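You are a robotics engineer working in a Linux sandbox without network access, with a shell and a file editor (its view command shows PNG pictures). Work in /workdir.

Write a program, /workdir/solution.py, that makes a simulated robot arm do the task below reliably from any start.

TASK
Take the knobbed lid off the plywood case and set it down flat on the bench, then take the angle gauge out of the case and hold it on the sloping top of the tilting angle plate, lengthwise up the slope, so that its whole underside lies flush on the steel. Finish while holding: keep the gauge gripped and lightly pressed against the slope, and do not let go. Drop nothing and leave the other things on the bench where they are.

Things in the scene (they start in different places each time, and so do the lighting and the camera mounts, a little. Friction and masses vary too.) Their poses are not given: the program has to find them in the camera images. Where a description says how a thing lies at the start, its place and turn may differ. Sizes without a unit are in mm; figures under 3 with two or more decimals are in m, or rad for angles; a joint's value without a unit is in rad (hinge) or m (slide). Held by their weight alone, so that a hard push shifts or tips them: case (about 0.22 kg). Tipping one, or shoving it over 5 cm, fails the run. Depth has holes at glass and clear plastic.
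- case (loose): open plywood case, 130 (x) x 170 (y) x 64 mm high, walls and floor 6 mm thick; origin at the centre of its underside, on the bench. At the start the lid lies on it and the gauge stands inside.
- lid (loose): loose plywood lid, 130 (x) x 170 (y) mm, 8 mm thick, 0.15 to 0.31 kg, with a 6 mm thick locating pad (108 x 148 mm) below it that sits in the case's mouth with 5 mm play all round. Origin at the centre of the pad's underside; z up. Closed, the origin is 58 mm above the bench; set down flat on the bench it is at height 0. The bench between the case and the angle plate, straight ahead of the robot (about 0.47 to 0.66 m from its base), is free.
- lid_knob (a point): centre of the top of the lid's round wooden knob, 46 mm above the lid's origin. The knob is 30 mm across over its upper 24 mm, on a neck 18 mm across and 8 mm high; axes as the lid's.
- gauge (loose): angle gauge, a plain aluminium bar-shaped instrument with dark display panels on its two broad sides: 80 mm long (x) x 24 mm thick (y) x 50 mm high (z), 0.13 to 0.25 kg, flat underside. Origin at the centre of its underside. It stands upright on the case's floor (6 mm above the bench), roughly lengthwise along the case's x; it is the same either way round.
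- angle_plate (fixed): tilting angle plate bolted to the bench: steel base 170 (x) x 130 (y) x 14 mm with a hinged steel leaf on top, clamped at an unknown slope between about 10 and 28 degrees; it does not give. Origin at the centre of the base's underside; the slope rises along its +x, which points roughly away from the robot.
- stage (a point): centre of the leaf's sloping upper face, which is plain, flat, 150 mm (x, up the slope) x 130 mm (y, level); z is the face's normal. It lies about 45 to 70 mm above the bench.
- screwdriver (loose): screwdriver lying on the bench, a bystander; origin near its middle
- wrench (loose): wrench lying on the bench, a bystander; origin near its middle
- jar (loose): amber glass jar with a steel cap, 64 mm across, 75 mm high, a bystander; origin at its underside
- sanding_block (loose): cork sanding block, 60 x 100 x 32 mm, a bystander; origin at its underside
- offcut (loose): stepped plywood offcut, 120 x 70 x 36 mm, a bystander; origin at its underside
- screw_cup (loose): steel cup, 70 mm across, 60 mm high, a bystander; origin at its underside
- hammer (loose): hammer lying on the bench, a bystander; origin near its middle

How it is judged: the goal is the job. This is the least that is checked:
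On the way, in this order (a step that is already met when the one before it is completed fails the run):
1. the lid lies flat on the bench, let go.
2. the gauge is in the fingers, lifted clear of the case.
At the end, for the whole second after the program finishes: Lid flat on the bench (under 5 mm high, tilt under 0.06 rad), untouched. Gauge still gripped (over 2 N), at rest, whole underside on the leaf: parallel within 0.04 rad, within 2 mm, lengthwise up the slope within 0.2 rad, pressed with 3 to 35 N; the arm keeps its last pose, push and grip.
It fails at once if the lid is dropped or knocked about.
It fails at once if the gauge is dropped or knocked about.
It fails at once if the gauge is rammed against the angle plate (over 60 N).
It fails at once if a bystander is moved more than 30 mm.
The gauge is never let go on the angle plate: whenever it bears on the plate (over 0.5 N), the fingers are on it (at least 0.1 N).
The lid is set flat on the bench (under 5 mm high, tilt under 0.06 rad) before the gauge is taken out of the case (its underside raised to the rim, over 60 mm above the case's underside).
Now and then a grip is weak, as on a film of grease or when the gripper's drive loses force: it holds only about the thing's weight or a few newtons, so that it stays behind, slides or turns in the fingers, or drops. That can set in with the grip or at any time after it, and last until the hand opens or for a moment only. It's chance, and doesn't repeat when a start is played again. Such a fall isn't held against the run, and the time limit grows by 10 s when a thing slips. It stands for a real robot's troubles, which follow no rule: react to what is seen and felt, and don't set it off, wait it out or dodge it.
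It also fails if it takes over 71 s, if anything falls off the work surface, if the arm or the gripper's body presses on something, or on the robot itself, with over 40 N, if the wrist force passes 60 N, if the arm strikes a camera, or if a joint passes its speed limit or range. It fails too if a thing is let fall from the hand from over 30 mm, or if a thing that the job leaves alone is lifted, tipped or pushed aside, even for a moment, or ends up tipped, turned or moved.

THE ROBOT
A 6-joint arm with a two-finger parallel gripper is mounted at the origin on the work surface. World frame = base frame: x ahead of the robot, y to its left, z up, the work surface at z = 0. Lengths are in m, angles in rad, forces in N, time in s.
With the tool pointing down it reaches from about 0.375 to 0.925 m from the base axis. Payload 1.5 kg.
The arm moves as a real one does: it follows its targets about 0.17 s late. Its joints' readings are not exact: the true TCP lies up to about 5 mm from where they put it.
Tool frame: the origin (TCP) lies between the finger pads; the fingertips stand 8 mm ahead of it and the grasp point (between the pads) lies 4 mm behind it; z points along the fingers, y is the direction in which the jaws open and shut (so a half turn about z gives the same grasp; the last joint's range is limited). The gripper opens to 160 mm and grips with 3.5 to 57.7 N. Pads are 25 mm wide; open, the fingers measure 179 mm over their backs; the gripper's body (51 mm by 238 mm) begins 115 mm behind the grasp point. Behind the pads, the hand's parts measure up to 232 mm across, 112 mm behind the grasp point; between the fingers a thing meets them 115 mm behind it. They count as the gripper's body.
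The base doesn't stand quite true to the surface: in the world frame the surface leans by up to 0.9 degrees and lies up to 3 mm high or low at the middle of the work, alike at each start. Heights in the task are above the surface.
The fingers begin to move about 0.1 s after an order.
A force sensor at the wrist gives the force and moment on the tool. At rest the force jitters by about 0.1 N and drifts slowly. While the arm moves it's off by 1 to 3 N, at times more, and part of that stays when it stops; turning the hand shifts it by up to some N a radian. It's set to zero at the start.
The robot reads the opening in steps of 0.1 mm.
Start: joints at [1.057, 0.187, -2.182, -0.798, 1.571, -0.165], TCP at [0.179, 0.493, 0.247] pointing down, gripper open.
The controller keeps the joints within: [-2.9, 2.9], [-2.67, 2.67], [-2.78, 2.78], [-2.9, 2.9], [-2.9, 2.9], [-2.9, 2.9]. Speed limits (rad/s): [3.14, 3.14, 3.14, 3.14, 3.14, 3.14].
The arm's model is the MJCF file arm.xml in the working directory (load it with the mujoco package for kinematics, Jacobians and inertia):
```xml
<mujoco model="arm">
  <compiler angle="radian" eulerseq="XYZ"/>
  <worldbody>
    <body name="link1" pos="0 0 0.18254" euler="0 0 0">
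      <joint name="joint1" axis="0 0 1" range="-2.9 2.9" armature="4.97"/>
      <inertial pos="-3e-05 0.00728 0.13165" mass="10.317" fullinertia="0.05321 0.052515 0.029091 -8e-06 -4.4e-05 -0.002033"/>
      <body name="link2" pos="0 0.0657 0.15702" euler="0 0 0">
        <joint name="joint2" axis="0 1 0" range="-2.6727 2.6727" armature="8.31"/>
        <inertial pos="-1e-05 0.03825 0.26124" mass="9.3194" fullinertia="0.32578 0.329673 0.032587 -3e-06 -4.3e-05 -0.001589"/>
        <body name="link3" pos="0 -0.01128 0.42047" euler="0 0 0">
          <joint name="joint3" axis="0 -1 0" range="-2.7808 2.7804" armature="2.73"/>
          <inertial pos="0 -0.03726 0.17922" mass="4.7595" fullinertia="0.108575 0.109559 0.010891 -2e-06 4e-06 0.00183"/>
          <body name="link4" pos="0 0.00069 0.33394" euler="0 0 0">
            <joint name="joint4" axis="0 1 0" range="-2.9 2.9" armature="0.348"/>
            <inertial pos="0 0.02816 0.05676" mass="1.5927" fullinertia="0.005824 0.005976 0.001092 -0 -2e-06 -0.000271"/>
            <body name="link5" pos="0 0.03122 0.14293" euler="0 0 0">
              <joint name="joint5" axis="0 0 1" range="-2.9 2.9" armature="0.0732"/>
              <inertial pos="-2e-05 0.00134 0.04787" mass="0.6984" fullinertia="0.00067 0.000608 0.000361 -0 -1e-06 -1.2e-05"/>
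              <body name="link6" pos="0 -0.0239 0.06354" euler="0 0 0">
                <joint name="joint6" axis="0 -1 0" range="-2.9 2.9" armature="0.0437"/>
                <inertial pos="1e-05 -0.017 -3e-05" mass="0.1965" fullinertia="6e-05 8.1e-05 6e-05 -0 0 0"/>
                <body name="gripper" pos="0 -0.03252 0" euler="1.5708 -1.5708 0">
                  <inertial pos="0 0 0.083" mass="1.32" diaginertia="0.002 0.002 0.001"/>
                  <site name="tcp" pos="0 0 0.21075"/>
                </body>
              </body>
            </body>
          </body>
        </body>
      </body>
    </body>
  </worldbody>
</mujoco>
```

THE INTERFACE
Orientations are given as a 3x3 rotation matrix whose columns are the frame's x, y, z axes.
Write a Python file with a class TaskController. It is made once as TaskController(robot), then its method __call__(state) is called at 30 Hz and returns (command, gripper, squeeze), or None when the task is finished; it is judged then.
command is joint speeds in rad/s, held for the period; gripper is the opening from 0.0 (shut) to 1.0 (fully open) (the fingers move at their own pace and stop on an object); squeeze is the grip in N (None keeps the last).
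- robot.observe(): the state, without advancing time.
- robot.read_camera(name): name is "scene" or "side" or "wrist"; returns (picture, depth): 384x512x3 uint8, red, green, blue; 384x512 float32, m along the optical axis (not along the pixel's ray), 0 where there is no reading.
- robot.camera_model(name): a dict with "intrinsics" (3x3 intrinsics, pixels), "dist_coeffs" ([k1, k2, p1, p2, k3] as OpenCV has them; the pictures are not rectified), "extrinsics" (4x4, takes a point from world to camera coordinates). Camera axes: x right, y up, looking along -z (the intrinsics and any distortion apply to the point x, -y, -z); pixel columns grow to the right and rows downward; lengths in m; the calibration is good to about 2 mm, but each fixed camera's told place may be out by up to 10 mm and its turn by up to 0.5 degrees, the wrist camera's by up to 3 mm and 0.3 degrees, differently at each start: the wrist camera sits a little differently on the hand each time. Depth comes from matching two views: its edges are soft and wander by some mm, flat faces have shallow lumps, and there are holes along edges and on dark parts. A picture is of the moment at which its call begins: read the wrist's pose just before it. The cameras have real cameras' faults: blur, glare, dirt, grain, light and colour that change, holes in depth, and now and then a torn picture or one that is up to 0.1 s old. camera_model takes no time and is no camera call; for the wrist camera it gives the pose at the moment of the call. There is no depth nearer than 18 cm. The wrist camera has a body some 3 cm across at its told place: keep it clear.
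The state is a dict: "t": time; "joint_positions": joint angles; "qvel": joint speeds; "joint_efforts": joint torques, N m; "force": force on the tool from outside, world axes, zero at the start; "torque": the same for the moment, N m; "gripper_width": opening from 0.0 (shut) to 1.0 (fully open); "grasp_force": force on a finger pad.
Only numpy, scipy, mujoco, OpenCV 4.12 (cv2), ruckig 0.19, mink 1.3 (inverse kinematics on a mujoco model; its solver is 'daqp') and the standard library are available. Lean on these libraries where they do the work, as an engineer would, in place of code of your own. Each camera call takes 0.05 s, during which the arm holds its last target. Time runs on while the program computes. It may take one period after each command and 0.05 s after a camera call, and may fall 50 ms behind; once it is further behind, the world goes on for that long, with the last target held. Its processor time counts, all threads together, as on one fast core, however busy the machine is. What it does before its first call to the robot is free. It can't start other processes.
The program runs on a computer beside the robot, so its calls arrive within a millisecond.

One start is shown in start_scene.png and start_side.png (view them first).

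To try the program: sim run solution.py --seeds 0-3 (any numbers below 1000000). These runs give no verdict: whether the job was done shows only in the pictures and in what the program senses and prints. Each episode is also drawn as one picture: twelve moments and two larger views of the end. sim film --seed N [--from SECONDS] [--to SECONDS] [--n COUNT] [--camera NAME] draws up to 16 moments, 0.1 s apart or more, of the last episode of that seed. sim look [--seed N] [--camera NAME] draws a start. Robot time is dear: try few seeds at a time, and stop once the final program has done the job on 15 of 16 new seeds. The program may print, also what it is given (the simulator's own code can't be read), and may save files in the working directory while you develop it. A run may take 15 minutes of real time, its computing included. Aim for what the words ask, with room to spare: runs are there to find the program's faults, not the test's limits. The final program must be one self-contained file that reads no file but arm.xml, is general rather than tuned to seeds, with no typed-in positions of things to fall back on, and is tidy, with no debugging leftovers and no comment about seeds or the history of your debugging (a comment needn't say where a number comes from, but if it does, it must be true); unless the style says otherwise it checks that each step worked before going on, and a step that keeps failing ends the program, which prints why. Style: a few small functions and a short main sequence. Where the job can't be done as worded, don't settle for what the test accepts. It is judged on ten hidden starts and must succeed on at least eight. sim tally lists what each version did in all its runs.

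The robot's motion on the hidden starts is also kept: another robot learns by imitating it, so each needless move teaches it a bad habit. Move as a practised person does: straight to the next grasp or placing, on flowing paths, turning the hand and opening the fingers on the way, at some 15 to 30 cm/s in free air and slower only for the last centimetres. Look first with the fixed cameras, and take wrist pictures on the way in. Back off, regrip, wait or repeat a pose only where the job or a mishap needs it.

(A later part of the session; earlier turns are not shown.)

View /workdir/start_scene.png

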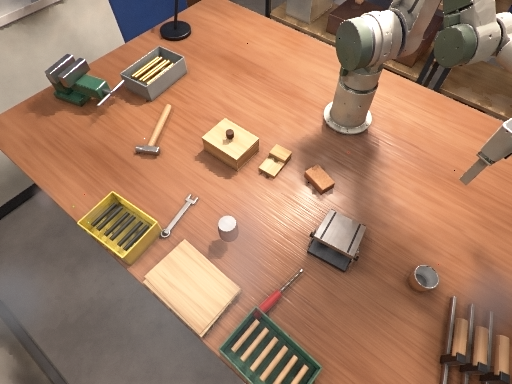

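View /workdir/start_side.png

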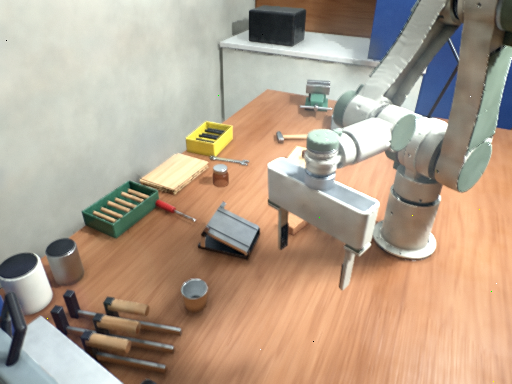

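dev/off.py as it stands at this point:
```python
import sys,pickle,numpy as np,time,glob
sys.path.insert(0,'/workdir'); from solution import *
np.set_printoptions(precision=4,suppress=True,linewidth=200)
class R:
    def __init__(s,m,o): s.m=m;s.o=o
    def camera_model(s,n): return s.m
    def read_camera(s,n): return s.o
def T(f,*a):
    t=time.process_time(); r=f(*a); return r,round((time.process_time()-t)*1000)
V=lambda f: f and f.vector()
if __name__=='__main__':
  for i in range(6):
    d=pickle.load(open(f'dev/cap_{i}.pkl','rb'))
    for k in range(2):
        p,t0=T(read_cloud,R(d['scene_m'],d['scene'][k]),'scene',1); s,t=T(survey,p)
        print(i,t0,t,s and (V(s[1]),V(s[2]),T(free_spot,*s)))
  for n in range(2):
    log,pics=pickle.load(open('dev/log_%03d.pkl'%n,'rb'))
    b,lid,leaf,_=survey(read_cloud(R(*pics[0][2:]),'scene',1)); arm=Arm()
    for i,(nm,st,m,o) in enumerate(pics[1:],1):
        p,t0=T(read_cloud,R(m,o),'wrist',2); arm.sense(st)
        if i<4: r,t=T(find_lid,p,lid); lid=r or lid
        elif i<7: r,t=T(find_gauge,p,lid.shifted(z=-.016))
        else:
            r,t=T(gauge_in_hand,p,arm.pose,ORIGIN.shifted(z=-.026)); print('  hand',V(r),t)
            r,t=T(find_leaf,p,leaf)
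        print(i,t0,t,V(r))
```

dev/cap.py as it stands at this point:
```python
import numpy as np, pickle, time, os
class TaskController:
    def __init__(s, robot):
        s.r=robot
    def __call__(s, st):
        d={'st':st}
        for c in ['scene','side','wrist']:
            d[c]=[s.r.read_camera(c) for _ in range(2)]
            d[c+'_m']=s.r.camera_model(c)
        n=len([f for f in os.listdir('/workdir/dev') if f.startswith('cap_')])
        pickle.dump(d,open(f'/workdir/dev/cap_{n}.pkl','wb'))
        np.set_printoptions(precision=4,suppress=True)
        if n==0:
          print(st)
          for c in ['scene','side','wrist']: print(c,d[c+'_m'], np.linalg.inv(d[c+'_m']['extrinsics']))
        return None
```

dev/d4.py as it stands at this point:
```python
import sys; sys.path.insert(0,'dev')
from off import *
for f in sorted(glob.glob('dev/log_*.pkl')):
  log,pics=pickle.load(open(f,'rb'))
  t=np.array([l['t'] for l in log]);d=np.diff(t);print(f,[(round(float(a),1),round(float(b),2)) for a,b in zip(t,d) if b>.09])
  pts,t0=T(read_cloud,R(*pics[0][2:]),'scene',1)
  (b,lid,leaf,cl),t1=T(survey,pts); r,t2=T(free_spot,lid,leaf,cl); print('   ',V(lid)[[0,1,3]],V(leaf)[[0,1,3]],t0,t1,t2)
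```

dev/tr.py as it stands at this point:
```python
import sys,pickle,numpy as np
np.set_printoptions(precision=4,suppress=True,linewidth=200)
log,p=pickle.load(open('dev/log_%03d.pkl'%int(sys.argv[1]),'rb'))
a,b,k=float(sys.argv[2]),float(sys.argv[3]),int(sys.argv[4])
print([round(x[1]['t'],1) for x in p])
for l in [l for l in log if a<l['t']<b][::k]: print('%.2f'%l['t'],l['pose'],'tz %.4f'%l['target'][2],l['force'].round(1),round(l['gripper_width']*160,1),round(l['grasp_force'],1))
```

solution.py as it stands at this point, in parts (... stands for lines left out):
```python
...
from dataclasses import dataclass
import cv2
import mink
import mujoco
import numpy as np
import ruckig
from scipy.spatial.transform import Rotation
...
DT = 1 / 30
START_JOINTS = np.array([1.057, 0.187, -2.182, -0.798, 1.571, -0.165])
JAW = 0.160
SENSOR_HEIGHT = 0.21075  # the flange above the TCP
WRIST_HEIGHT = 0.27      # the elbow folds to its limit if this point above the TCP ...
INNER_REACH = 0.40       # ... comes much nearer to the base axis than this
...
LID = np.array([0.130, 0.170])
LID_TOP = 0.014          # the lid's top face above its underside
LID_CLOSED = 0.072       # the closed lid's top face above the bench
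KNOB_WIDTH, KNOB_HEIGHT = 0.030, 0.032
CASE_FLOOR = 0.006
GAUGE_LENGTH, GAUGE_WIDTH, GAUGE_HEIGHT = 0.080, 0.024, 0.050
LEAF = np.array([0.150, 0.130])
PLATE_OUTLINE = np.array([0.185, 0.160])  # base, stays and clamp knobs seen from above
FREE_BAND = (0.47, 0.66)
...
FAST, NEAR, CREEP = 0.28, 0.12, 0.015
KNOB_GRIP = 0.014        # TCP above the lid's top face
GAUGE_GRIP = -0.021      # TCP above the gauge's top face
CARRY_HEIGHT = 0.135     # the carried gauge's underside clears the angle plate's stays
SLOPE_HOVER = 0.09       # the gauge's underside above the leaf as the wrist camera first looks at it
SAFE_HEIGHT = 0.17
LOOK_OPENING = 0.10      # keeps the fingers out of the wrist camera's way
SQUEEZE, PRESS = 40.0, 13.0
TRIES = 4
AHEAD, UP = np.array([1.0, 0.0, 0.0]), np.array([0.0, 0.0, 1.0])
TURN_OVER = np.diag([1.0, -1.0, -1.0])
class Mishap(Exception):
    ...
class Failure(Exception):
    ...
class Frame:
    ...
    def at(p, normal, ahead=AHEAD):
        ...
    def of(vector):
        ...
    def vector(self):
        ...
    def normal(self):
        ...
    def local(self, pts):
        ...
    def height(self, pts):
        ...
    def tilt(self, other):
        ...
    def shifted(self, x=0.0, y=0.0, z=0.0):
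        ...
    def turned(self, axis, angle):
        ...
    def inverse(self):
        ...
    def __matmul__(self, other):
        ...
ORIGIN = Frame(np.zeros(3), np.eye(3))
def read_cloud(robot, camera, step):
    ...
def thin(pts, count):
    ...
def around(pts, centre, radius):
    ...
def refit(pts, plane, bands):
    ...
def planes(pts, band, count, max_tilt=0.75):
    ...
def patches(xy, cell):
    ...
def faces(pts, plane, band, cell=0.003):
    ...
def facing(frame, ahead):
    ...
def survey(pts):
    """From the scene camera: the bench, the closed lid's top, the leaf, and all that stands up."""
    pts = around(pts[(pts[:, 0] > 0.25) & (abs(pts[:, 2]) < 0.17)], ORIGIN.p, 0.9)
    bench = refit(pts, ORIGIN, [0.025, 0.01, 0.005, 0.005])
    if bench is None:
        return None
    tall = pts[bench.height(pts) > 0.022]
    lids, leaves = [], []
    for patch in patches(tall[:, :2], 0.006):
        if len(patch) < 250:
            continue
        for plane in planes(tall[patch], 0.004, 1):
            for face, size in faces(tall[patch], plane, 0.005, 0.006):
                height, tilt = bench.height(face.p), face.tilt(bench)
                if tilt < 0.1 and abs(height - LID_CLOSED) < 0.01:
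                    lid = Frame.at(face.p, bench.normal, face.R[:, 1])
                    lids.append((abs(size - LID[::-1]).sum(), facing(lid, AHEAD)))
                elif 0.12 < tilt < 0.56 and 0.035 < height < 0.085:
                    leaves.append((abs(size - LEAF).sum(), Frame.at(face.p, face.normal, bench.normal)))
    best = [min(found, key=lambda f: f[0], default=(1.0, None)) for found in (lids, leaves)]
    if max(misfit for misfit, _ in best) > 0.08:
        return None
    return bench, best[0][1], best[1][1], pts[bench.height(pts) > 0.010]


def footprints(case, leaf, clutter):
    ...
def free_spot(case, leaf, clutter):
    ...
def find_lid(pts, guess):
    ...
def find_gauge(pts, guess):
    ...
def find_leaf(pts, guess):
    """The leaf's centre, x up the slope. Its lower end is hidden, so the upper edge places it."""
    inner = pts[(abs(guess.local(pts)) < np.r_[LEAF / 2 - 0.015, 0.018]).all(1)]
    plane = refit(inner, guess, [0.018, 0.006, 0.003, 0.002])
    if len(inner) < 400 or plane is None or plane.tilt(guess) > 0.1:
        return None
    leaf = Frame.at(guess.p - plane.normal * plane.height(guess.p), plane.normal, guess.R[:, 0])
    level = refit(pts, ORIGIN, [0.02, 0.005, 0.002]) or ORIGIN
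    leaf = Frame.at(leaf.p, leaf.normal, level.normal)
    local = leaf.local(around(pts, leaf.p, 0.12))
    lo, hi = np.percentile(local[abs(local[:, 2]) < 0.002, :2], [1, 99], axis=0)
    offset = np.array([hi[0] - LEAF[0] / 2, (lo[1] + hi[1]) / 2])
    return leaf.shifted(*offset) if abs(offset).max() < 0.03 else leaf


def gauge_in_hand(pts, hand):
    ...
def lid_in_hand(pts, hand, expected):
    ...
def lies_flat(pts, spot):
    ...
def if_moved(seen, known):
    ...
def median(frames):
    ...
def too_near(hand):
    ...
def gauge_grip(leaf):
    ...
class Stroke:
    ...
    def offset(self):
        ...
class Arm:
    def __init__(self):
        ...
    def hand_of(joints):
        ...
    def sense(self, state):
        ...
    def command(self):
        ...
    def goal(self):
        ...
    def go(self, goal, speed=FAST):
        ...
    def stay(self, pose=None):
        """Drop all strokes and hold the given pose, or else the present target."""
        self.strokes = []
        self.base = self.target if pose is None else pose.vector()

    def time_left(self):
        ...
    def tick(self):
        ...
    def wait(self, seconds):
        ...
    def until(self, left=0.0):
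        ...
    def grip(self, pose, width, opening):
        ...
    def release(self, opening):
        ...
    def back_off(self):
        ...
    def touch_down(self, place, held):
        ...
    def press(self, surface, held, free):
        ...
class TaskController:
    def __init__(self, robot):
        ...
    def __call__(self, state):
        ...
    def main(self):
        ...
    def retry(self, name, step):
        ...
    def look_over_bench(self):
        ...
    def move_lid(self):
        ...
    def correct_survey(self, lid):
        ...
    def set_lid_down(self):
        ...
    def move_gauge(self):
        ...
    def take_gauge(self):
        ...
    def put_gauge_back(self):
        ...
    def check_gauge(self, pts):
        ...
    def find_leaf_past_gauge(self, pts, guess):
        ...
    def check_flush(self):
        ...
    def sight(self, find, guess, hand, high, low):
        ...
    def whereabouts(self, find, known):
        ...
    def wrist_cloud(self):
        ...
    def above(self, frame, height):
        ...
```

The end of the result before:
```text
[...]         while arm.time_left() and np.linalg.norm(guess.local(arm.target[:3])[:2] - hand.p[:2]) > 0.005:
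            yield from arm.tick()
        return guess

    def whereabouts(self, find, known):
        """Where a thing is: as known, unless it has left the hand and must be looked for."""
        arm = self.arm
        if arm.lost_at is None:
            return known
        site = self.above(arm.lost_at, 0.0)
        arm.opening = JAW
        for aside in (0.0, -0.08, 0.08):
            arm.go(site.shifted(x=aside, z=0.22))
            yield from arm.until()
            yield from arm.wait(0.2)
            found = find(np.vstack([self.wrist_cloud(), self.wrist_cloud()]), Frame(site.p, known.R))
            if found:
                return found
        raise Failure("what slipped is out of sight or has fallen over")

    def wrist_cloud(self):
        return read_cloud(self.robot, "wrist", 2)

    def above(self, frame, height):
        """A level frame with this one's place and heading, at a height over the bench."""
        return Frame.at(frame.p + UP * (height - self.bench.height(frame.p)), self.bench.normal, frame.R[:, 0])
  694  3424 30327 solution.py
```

```bash
cd /workdir; python - <<'E'
s=open('solution.py').read()
def rep(a,b):
    global s
    assert s.count(a)==1,(a,s.count(a)); s=s.replace(a,b)
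rep("self.base = self.target if pose is None else pose.vector()","self.base = self.target = self.target if pose is None else pose.vector()")
rep("planes(tall[patch], 0.004, 1)","planes(tall[patch], 0.004, 2)")
open('solution.py','w').write(s)
E
OPENBLAS_NUM_THREADS=1 python - <<'E'
import sys; sys.path.insert(0,'/workdir/dev')
from off import *
for f in sorted(glob.glob('dev/log_*.pkl')):
    log,pics=pickle.load(open(f,'rb'))
    b,lid,leaf,cl=survey(read_cloud(R(*pics[0][2:]),'scene',1)); print(f[-7:-4],V(lid)[:4],V(leaf)[:5],round(b.height(leaf.p),3))
E
sim run solution.py --seeds 100-107
```

```text
000 [ 0.4878  0.2519  0.0767 -0.126 ] [ 0.566  -0.2608  0.0616  0.1718 -0.4645] 0.057
001 [ 0.5979 -0.2131  0.0658  0.3485] [ 0.5407  0.2584  0.0314  0.0682 -0.1923] 0.037
002 [ 0.5101 -0.1848  0.081   0.0478] [ 0.5151  0.3571  0.0743 -0.0372 -0.4549] 0.068
003 [ 0.6021  0.2837  0.078  -0.2125] [ 0.5585 -0.2812  0.0661 -0.1545 -0.3904] 0.058
004 [ 0.5274 -0.3636  0.0721 -0.0126] [ 0.4702  0.3516  0.0434 -0.1302 -0.2264] 0.049
005 [ 0.531   0.3708  0.0649 -0.0175] [ 0.4786 -0.3268  0.0513 -0.3849 -0.472 ] 0.061
006 [ 0.5458 -0.3497  0.0718 -0.3139] [ 0.4834  0.3434  0.0481 -0.19   -0.2763] 0.052
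007 [ 0.4878 -0.3232  0.07   -0.1971] [ 0.5284  0.1746  0.0511  0.169  -0.2588] 0.051
008 [ 0.5105  0.1794  0.0722 -0.0741] [ 0.5545 -0.1756  0.0644 -0.0689 -0.4026] 0.059
009 [ 0.5355  0.1728  0.0733 -0.3658] [ 0.4765 -0.2007  0.054  -0.0293 -0.1996] 0.052
010 [ 0.5355  0.1728  0.0733 -0.3658] [ 0.4765 -0.2007  0.054  -0.0293 -0.1996] 0.052
011 [ 0.4878 -0.3232  0.07   -0.1971] [ 0.5284  0.1746  0.0511  0.169  -0.2588] 0.051
012 [ 0.5105  0.1794  0.0722 -0.0741] [ 0.5545 -0.1756  0.0644 -0.0689 -0.4026] 0.059
013 [ 0.6086  0.2707  0.0668 -0.2277] [ 0.5471 -0.3002  0.0599  0.2949 -0.4938] 0.065
014 [ 0.518  -0.3663  0.0681  0.0672] [ 0.581   0.2797  0.0521  0.21   -0.3707] 0.053
015 [ 0.5042 -0.3584  0.0711 -0.1943] [ 0.5757  0.336   0.0582 -0.2901 -0.4685] 0.065
016 [ 0.5153  0.3208  0.0688 -0.3289] [ 0.4052 -0.1717  0.0603 -0.342  -0.3521] 0.06
017 [ 0.6297 -0.1592  0.0751 -0.0023] [ 0.5218  0.3148  0.0647 -0.3162 -0.509 ] 0.065
018 [ 0.5611  0.3911  0.0648 -0.0066] [ 0.5105 -0.2457  0.0559 -0.0555 -0.4821] 0.064
019 [ 0.544  -0.3407  0.0592 -0.1078] [ 0.5572  0.2851  0.0523  0.2249 -0.4564] 0.063
020 [0.5498 0.2996 0.0704 0.3019] [ 0.4975 -0.293   0.0564 -0.0366 -0.4401] 0.056
021 [ 0.5544 -0.2893  0.0627 -0.144 ] [ 0.4867  0.2725  0.0412 -0.194  -0.2504] 0.052
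022 [ 0.5153  0.3208  0.0688 -0.3289] [ 0.4052 -0.1717  0.0603 -0.342  -0.3521] 0.06
023 [ 0.6086  0.2707  0.0668 -0.2277] [ 0.5471 -0.3002  0.0599  0.2949 -0.4938] 0.065
seed 100: ran (19.65 s, 0.55 s of it while the program computed)
  peaks (forces smoothed over 0.04 s; joint_speed as a share of its limit): {'wrist_N': 11.48, 'joint_speed': 0.21}
  printed:
    Done: the gauge is held on the slope with 13 N, parallel within 0.003 rad as seen.
seed 101: ran (20.83 s, 0.5 s of it while the program computed)
  peaks (forces smoothed over 0.04 s; joint_speed as a share of its limit): {'wrist_N': 10.76, 'joint_speed': 0.28}
  printed:
    Done: the gauge is held on the slope with 11 N, parallel within 0.002 rad as seen.
seed 102: ran (19.48 s, 0.55 s of it while the program computed)
  peaks (forces smoothed over 0.04 s; joint_speed as a share of its limit): {'wrist_N': 11.27, 'joint_speed': 0.23}
  printed:
    Done: the gauge is held on the slope with 12 N, parallel within 0.003 rad as seen.
seed 103: ran (25.97 s, 0.49 s of it while the program computed)
  peaks (forces smoothed over 0.04 s; joint_speed as a share of its limit): {'wrist_N': 11.37, 'joint_speed': 0.24}
  printed:
    lid: it slipped out of the fingers
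    Done: the gauge is held on the slope with 13 N, parallel within 0.002 rad as seen.
seed 104: ran (19.07 s, 0.07 s of it while the program computed)
  peaks (forces smoothed over 0.04 s; joint_speed as a share of its limit): {'wrist_N': 11.58, 'joint_speed': 0.2}
  printed:
    Done: the gauge is held on the slope with 13 N, parallel within 0.002 rad as seen.
seed 105: ran (19.59 s, 0.16 s of it while the program computed)
  peaks (forces smoothed over 0.04 s; joint_speed as a share of its limit): {'wrist_N': 10.41, 'joint_speed': 0.19}
  printed:
    Done: the gauge is held on the slope with 12 N, parallel within 0.003 rad as seen.
seed 106: ran (18.56 s, 0.16 s of it while the program computed)
  peaks (forces smoothed over 0.04 s; joint_speed as a share of its limit): {'wrist_N': 13.32, 'joint_speed': 0.24}
  printed:
    Done: the gauge is held on the slope with 13 N, parallel within 0.004 rad as seen.
seed 107: ran (19.15 s, 0.05 s of it while the program computed)
  peaks (forces smoothed over 0.04 s; joint_speed as a share of its limit): {'wrist_N': 10.58, 'joint_speed': 0.23}
  printed:
    Done: the gauge is held on the slope with 11 N, parallel within 0.004 rad as seen.
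seed 100 drawn, picture: /workdir/pics/film_38_100.png
seed 101 drawn, picture: /workdir/pics/film_38_101.png
seed 102 drawn, picture: /workdir/pics/film_38_102.png
seed 103 drawn, picture: /workdir/pics/film_38_103.png
seed 104 drawn, picture: /workdir/pics/film_38_104.png
seed 105 drawn, picture: /workdir/pics/film_38_105.png
seed 106 drawn, picture: /workdir/pics/film_38_106.png
seed 107 drawn, picture: /workdir/pics/film_38_107.png
8 run
```

```bash
cd /workdir; cat > dev/d5.py <<'E'
import sys; sys.path.insert(0,'/workdir/dev')
from off import *
src=open('solution.py').read()
mods={}
import types
for k in (1,2):
    m=types.ModuleType('m%d'%k); sys.modules[m.__name__]=m; exec(src.replace("0.004, 2)","0.004, %d)"%k),m.__dict__); mods[k]=m
for n in (0,1,3,4,5,6,10,11,12,13,14,15,16,17,18,19,20,21):
    log,pics=pickle.load(open('dev/log_%03d.pkl'%n,'rb'));true=Frame.of(log[-1]['pose'])
    pts=read_cloud(R(*pics[0][2:]),'scene',1);o=[]
    for k in (1,2):
        e=[]
        for j in range(6):
            s=mods[k].survey(np.random.default_rng(j).permutation(pts))
            e.append(s[2].tilt(true) if s else 9)
        o.append(np.round([np.median(e),max(e)],3))
    print(n,*o)
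E
OPENBLAS_NUM_THREADS=1 python dev/d5.py
```

```text
0 [0.026 0.034] [0.026 0.034]
1 [0.01 0.01] [0.01 0.01]
3 [0.035 0.038] [0.035 0.111]
4 [0.006 0.013] [0.006 0.094]
5 [0.03  0.041] [0.057 0.118]
6 [0.003 0.004] [0.003 0.004]
10 [0.036 0.044] [0.036 0.044]
11 [0.017 0.019] [0.017 0.019]
12 [0.03  0.031] [0.03  0.031]
13 [0.045 0.047] [0.045 0.047]
14 [0.021 0.022] [0.027 0.123]
15 [0.04 0.04] [0.04 0.04]
16 [0.048 0.052] [0.048 0.052]
17 [0.013 0.014] [0.013 0.014]
18 [0.029 0.033] [0.029 0.033]
19 [0.016 0.016] [0.016 0.016]
20 [0.062 0.066] [0.06  0.066]
21 [0.031 0.033] [0.031 0.033]
```

```bash
cd /workdir; sed -i 's/planes(tall\[patch\], 0.004, 2)/planes(tall[patch], 0.004, 1)/; s/plane.tilt(guess) > 0.1:/plane.tilt(guess) > 0.15:/' solution.py; grep -n -e "0.004, 1)" -e "guess) > 0.15" -e "print(" solution.py; sim run solution.py --seeds 200-207
```

```text
197:        for plane in planes(tall[patch], 0.004, 1):
272:    if len(inner) < 400 or plane is None or plane.tilt(guess) > 0.15:
529:            print("Stopped:", why)
543:                print(f"{name}: {why}")
605:        print(f"Done: the gauge is held on the slope with {push:.0f} N, parallel within {tilt:.3f} rad as seen.")
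seed 200: ran (19.19 s, 0.66 s of it while the program computed)
  peaks (forces smoothed over 0.04 s; joint_speed as a share of its limit): {'wrist_N': 11.97, 'joint_speed': 0.19}
  printed:
    Done: the gauge is held on the slope with 12 N, parallel within 0.003 rad as seen.
seed 201: ran (24.12 s, 0.41 s of it while the program computed)
  peaks (forces smoothed over 0.04 s; joint_speed as a share of its limit): {'wrist_N': 11.42, 'joint_speed': 0.26}
  printed:
    lid: it slipped out of the fingers
    Done: the gauge is held on the slope with 13 N, parallel within 0.003 rad as seen.
seed 202: ran (18.38 s, 0.38 s of it while the program computed)
  peaks (forces smoothed over 0.04 s; joint_speed as a share of its limit): {'wrist_N': 13.66, 'joint_speed': 0.26}
  printed:
    Done: the gauge is held on the slope with 13 N, parallel within 0.004 rad as seen.
seed 203: ran (19.49 s, 0.53 s of it while the program computed)
  peaks (forces smoothed over 0.04 s; joint_speed as a share of its limit): {'wrist_N': 11.56, 'joint_speed': 0.24}
  printed:
    Done: the gauge is held on the slope with 13 N, parallel within 0.002 rad as seen.
seed 204: ran (19.0 s)
  peaks (forces smoothed over 0.04 s; joint_speed as a share of its limit): {'wrist_N': 10.3, 'joint_speed': 0.22}
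  printed:
    Done: the gauge is held on the slope with 12 N, parallel within 0.002 rad as seen.
seed 205: ran (19.28 s, 0.22 s of it while the program computed)
  peaks (forces smoothed over 0.04 s; joint_speed as a share of its limit): {'wrist_N': 11.08, 'joint_speed': 0.22}
  printed:
    Done: the gauge is held on the slope with 11 N, parallel within 0.005 rad as seen.
seed 206: ran (18.84 s, 0.21 s of it while the program computed)
  peaks (forces smoothed over 0.04 s; joint_speed as a share of its limit): {'wrist_N': 12.14, 'joint_speed': 0.21}
  printed:
    Done: the gauge is held on the slope with 13 N, parallel within 0.003 rad as seen.
seed 207: ran (19.98 s, 0.05 s of it while the program computed)
  peaks (forces smoothed over 0.04 s; joint_speed as a share of its limit): {'wrist_N': 12.75, 'joint_speed': 0.22}
  printed:
    Done: the gauge is held on the slope with 13 N, parallel within 0.001 rad as seen.
seed 200 drawn, picture: /workdir/pics/film_46_200.png
seed 201 drawn, picture: /workdir/pics/film_46_201.png
seed 202 drawn, picture: /workdir/pics/film_46_202.png
seed 203 drawn, picture: /workdir/pics/film_46_203.png
seed 204 drawn, picture: /workdir/pics/film_46_204.png
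seed 205 drawn, picture: /workdir/pics/film_46_205.png
seed 206 drawn, picture: /workdir/pics/film_46_206.png
seed 207 drawn, picture: /workdir/pics/film_46_207.png
8 run
```

```bash
cd /workdir; sim run solution.py --seeds 208-215; python - <<'E'
import cv2,glob,numpy as np
for name,seeds in (('a',range(200,208)),('b',range(208,216))):
    rows=[]
    for s in seeds:
        f=cv2.imread(glob.glob(f'pics/film_*_{s}.png')[0])
        left=np.vstack([f[:225,:300],f[450:675,900:]])
        r=cv2.resize(np.hstack([left,f[675:]]),(1000,300));cv2.putText(r,str(s),(210,40),0,1,(0,255,0),2);rows.append(r)
    cv2.imwrite(f'dev/{name}.png',np.vstack([np.hstack(rows[i:i+2]) for i in range(0,8,2)]))
E
sim tally | tail -15
```

View /workdir/dev/a.png

View /workdir/dev/b.png

```text
seed 208: ran (35.78 s, 0.57 s of it while the program computed)
  peaks (forces smoothed over 0.04 s; joint_speed as a share of its limit): {'wrist_N': 10.95, 'joint_speed': 0.24}
  printed:
    gauge: it slides in the fingers
    Done: the gauge is held on the slope with 12 N, parallel within 0.003 rad as seen.
seed 209: ran (32.34 s, 0.99 s of it while the program computed)
  peaks (forces smoothed over 0.04 s; joint_speed as a share of its limit): {'wrist_N': 10.94, 'joint_speed': 0.23}
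  printed:
    lid: it does not lie flat
    lid: it does not lie flat
    lid: it does not lie flat
    lid: it does not lie flat
    Stopped: the lid step failed 4 times
seed 210: ran (22.05 s, 0.88 s of it while the program computed)
  peaks (forces smoothed over 0.04 s; joint_speed as a share of its limit): {'wrist_N': 10.8, 'joint_speed': 0.23}
  printed:
    Done: the gauge is held on the slope with 11 N, parallel within 0.003 rad as seen.
seed 211: ran (20.0 s, 0.83 s of it while the program computed)
  peaks (forces smoothed over 0.04 s; joint_speed as a share of its limit): {'wrist_N': 11.74, 'joint_speed': 0.21}
  printed:
    Done: the gauge is held on the slope with 14 N, parallel within 0.005 rad as seen.
seed 212: ran (19.83 s)
  peaks (forces smoothed over 0.04 s; joint_speed as a share of its limit): {'wrist_N': 10.91, 'joint_speed': 0.31}
  printed:
    Done: the gauge is held on the slope with 12 N, parallel within 0.004 rad as seen.
seed 213: ran (20.78 s, 0.08 s of it while the program computed)
  peaks (forces smoothed over 0.04 s; joint_speed as a share of its limit): {'wrist_N': 10.71, 'joint_speed': 0.23}
  printed:
    Done: the gauge is held on the slope with 12 N, parallel within 0.003 rad as seen.
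seed 214: ran (19.27 s)
  peaks (forces smoothed over 0.04 s; joint_speed as a share of its limit): {'wrist_N': 12.31, 'joint_speed': 0.23}
  printed:
    Done: the gauge is held on the slope with 13 N, parallel within 0.001 rad as seen.
seed 215: ran (24.02 s)
  peaks (forces smoothed over 0.04 s; joint_speed as a share of its limit): {'wrist_N': 11.66, 'joint_speed': 0.22}
  printed:
    lid: it slipped out of the fingers
    Done: the gauge is held on the slope with 13 N, parallel within 0.006 rad as seen.
seed 208 drawn, picture: /workdir/pics/film_54_208.png
seed 209 drawn, picture: /workdir/pics/film_54_209.png
seed 210 drawn, picture: /workdir/pics/film_54_210.png
seed 211 drawn, picture: /workdir/pics/film_54_211.png
seed 212 drawn, picture: /workdir/pics/film_54_212.png
seed 213 drawn, picture: /workdir/pics/film_54_213.png
seed 214 drawn, picture: /workdir/pics/film_54_214.png
seed 215 drawn, picture: /workdir/pics/film_54_215.png
8 run
version 1, dev/cap.py: 6 runs, on seeds 0-5; peak wrist force 0 N, highest fall 0 mm, largest shift of a thing to be left alone 0 mm
version 2, dev/run.py: 2 runs, on seeds 0-1; peak wrist force 11 N, highest fall 0 mm, largest shift of a thing to be left alone 0 mm
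version 3, dev/run.py: 4 runs, on seeds 2-5; peak wrist force 12 N, highest fall 0 mm, largest shift of a thing to be left alone 0 mm
version 4, dev/run.py: 4 runs, on seeds 6-9; peak wrist force 12 N, highest fall 80 mm, largest shift of a thing to be left alone 1 mm
version 5, dev/run.py: 4 runs, on seeds 7-10; peak wrist force 12 N, highest fall 11 mm, largest shift of a thing to be left alone 5 mm
version 6, dev/run.py: 8 runs, on seeds 11-18; peak wrist force 33 N, highest fall 0 mm, largest shift of a thing to be left alone 0 mm
version 7, dev/run.py: 1 runs, on seeds 11; peak wrist force 21 N, highest fall 0 mm, largest shift of a thing to be left alone 0 mm
version 8, dev/run2.py: 1 runs, on seeds 10; peak wrist force 12 N, highest fall 0 mm, largest shift of a thing to be left alone 4 mm
version 9, solution.py: 8 runs, on seeds 100-107; peak wrist force 13 N, highest fall 0 mm, largest shift of a thing to be left alone 0 mm
version 10, solution.py as it stands: 16 runs, on seeds 200-215; peak wrist force 14 N, highest fall 0 mm, largest shift of a thing to be left alone 3 mm
```

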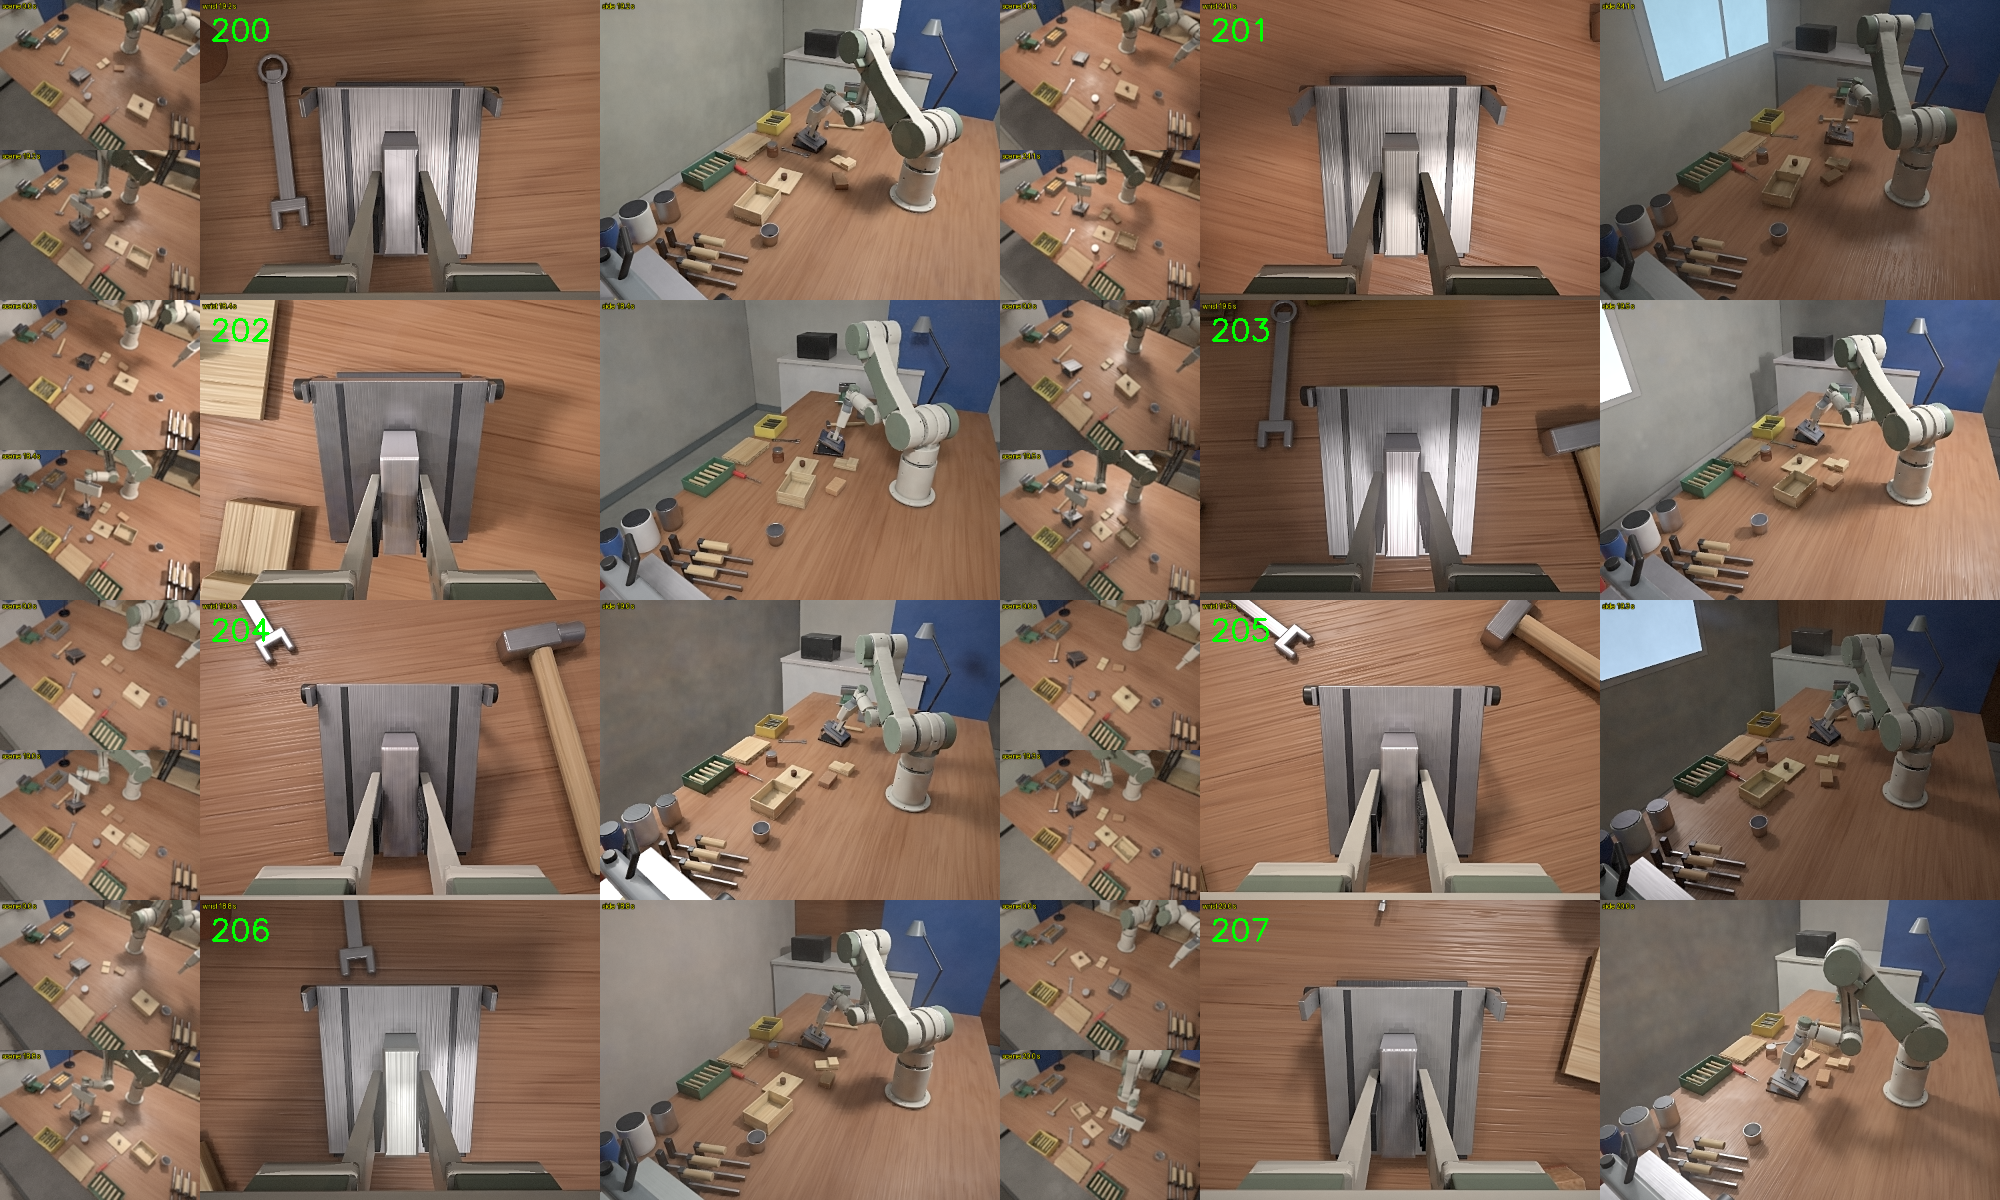

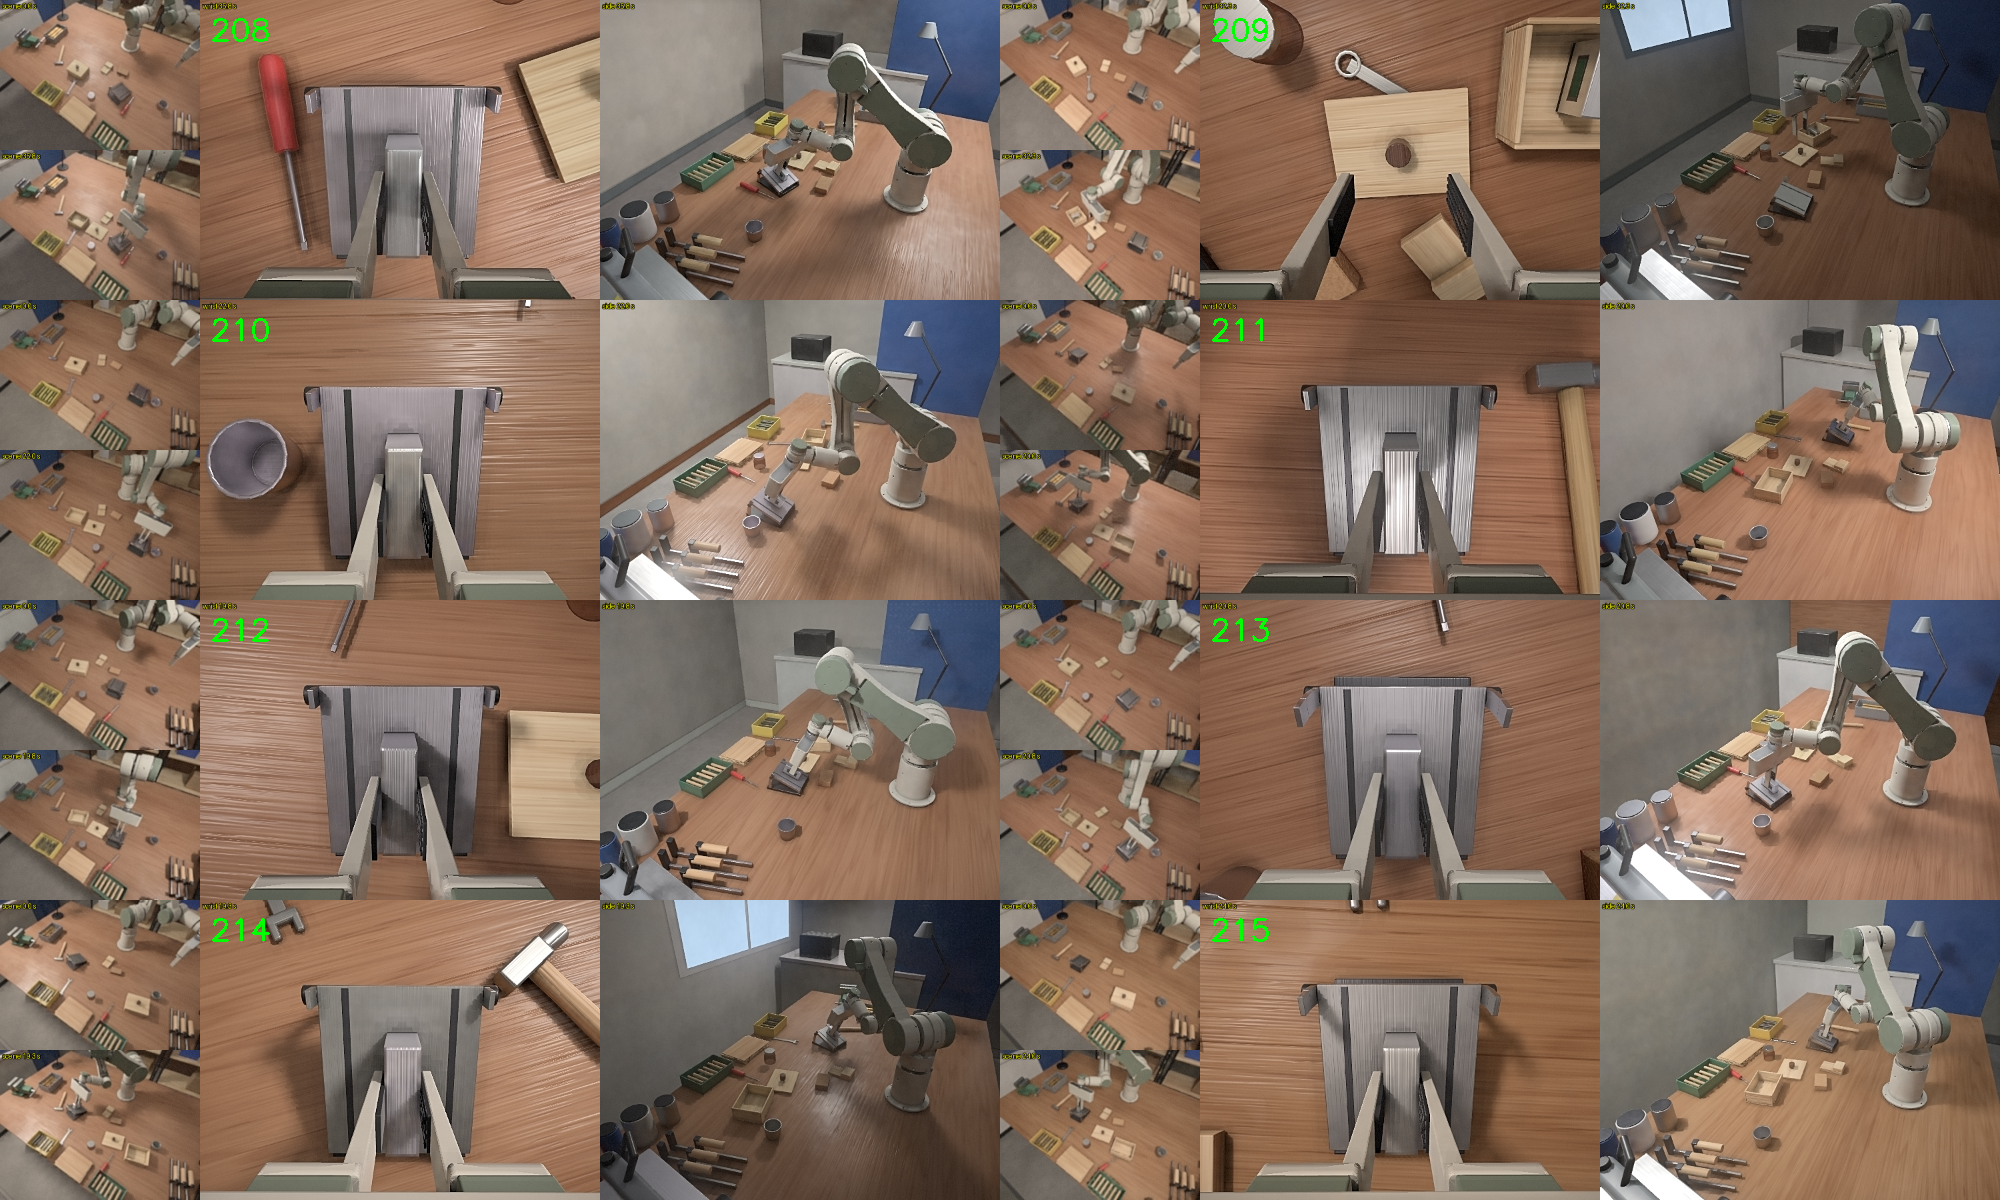

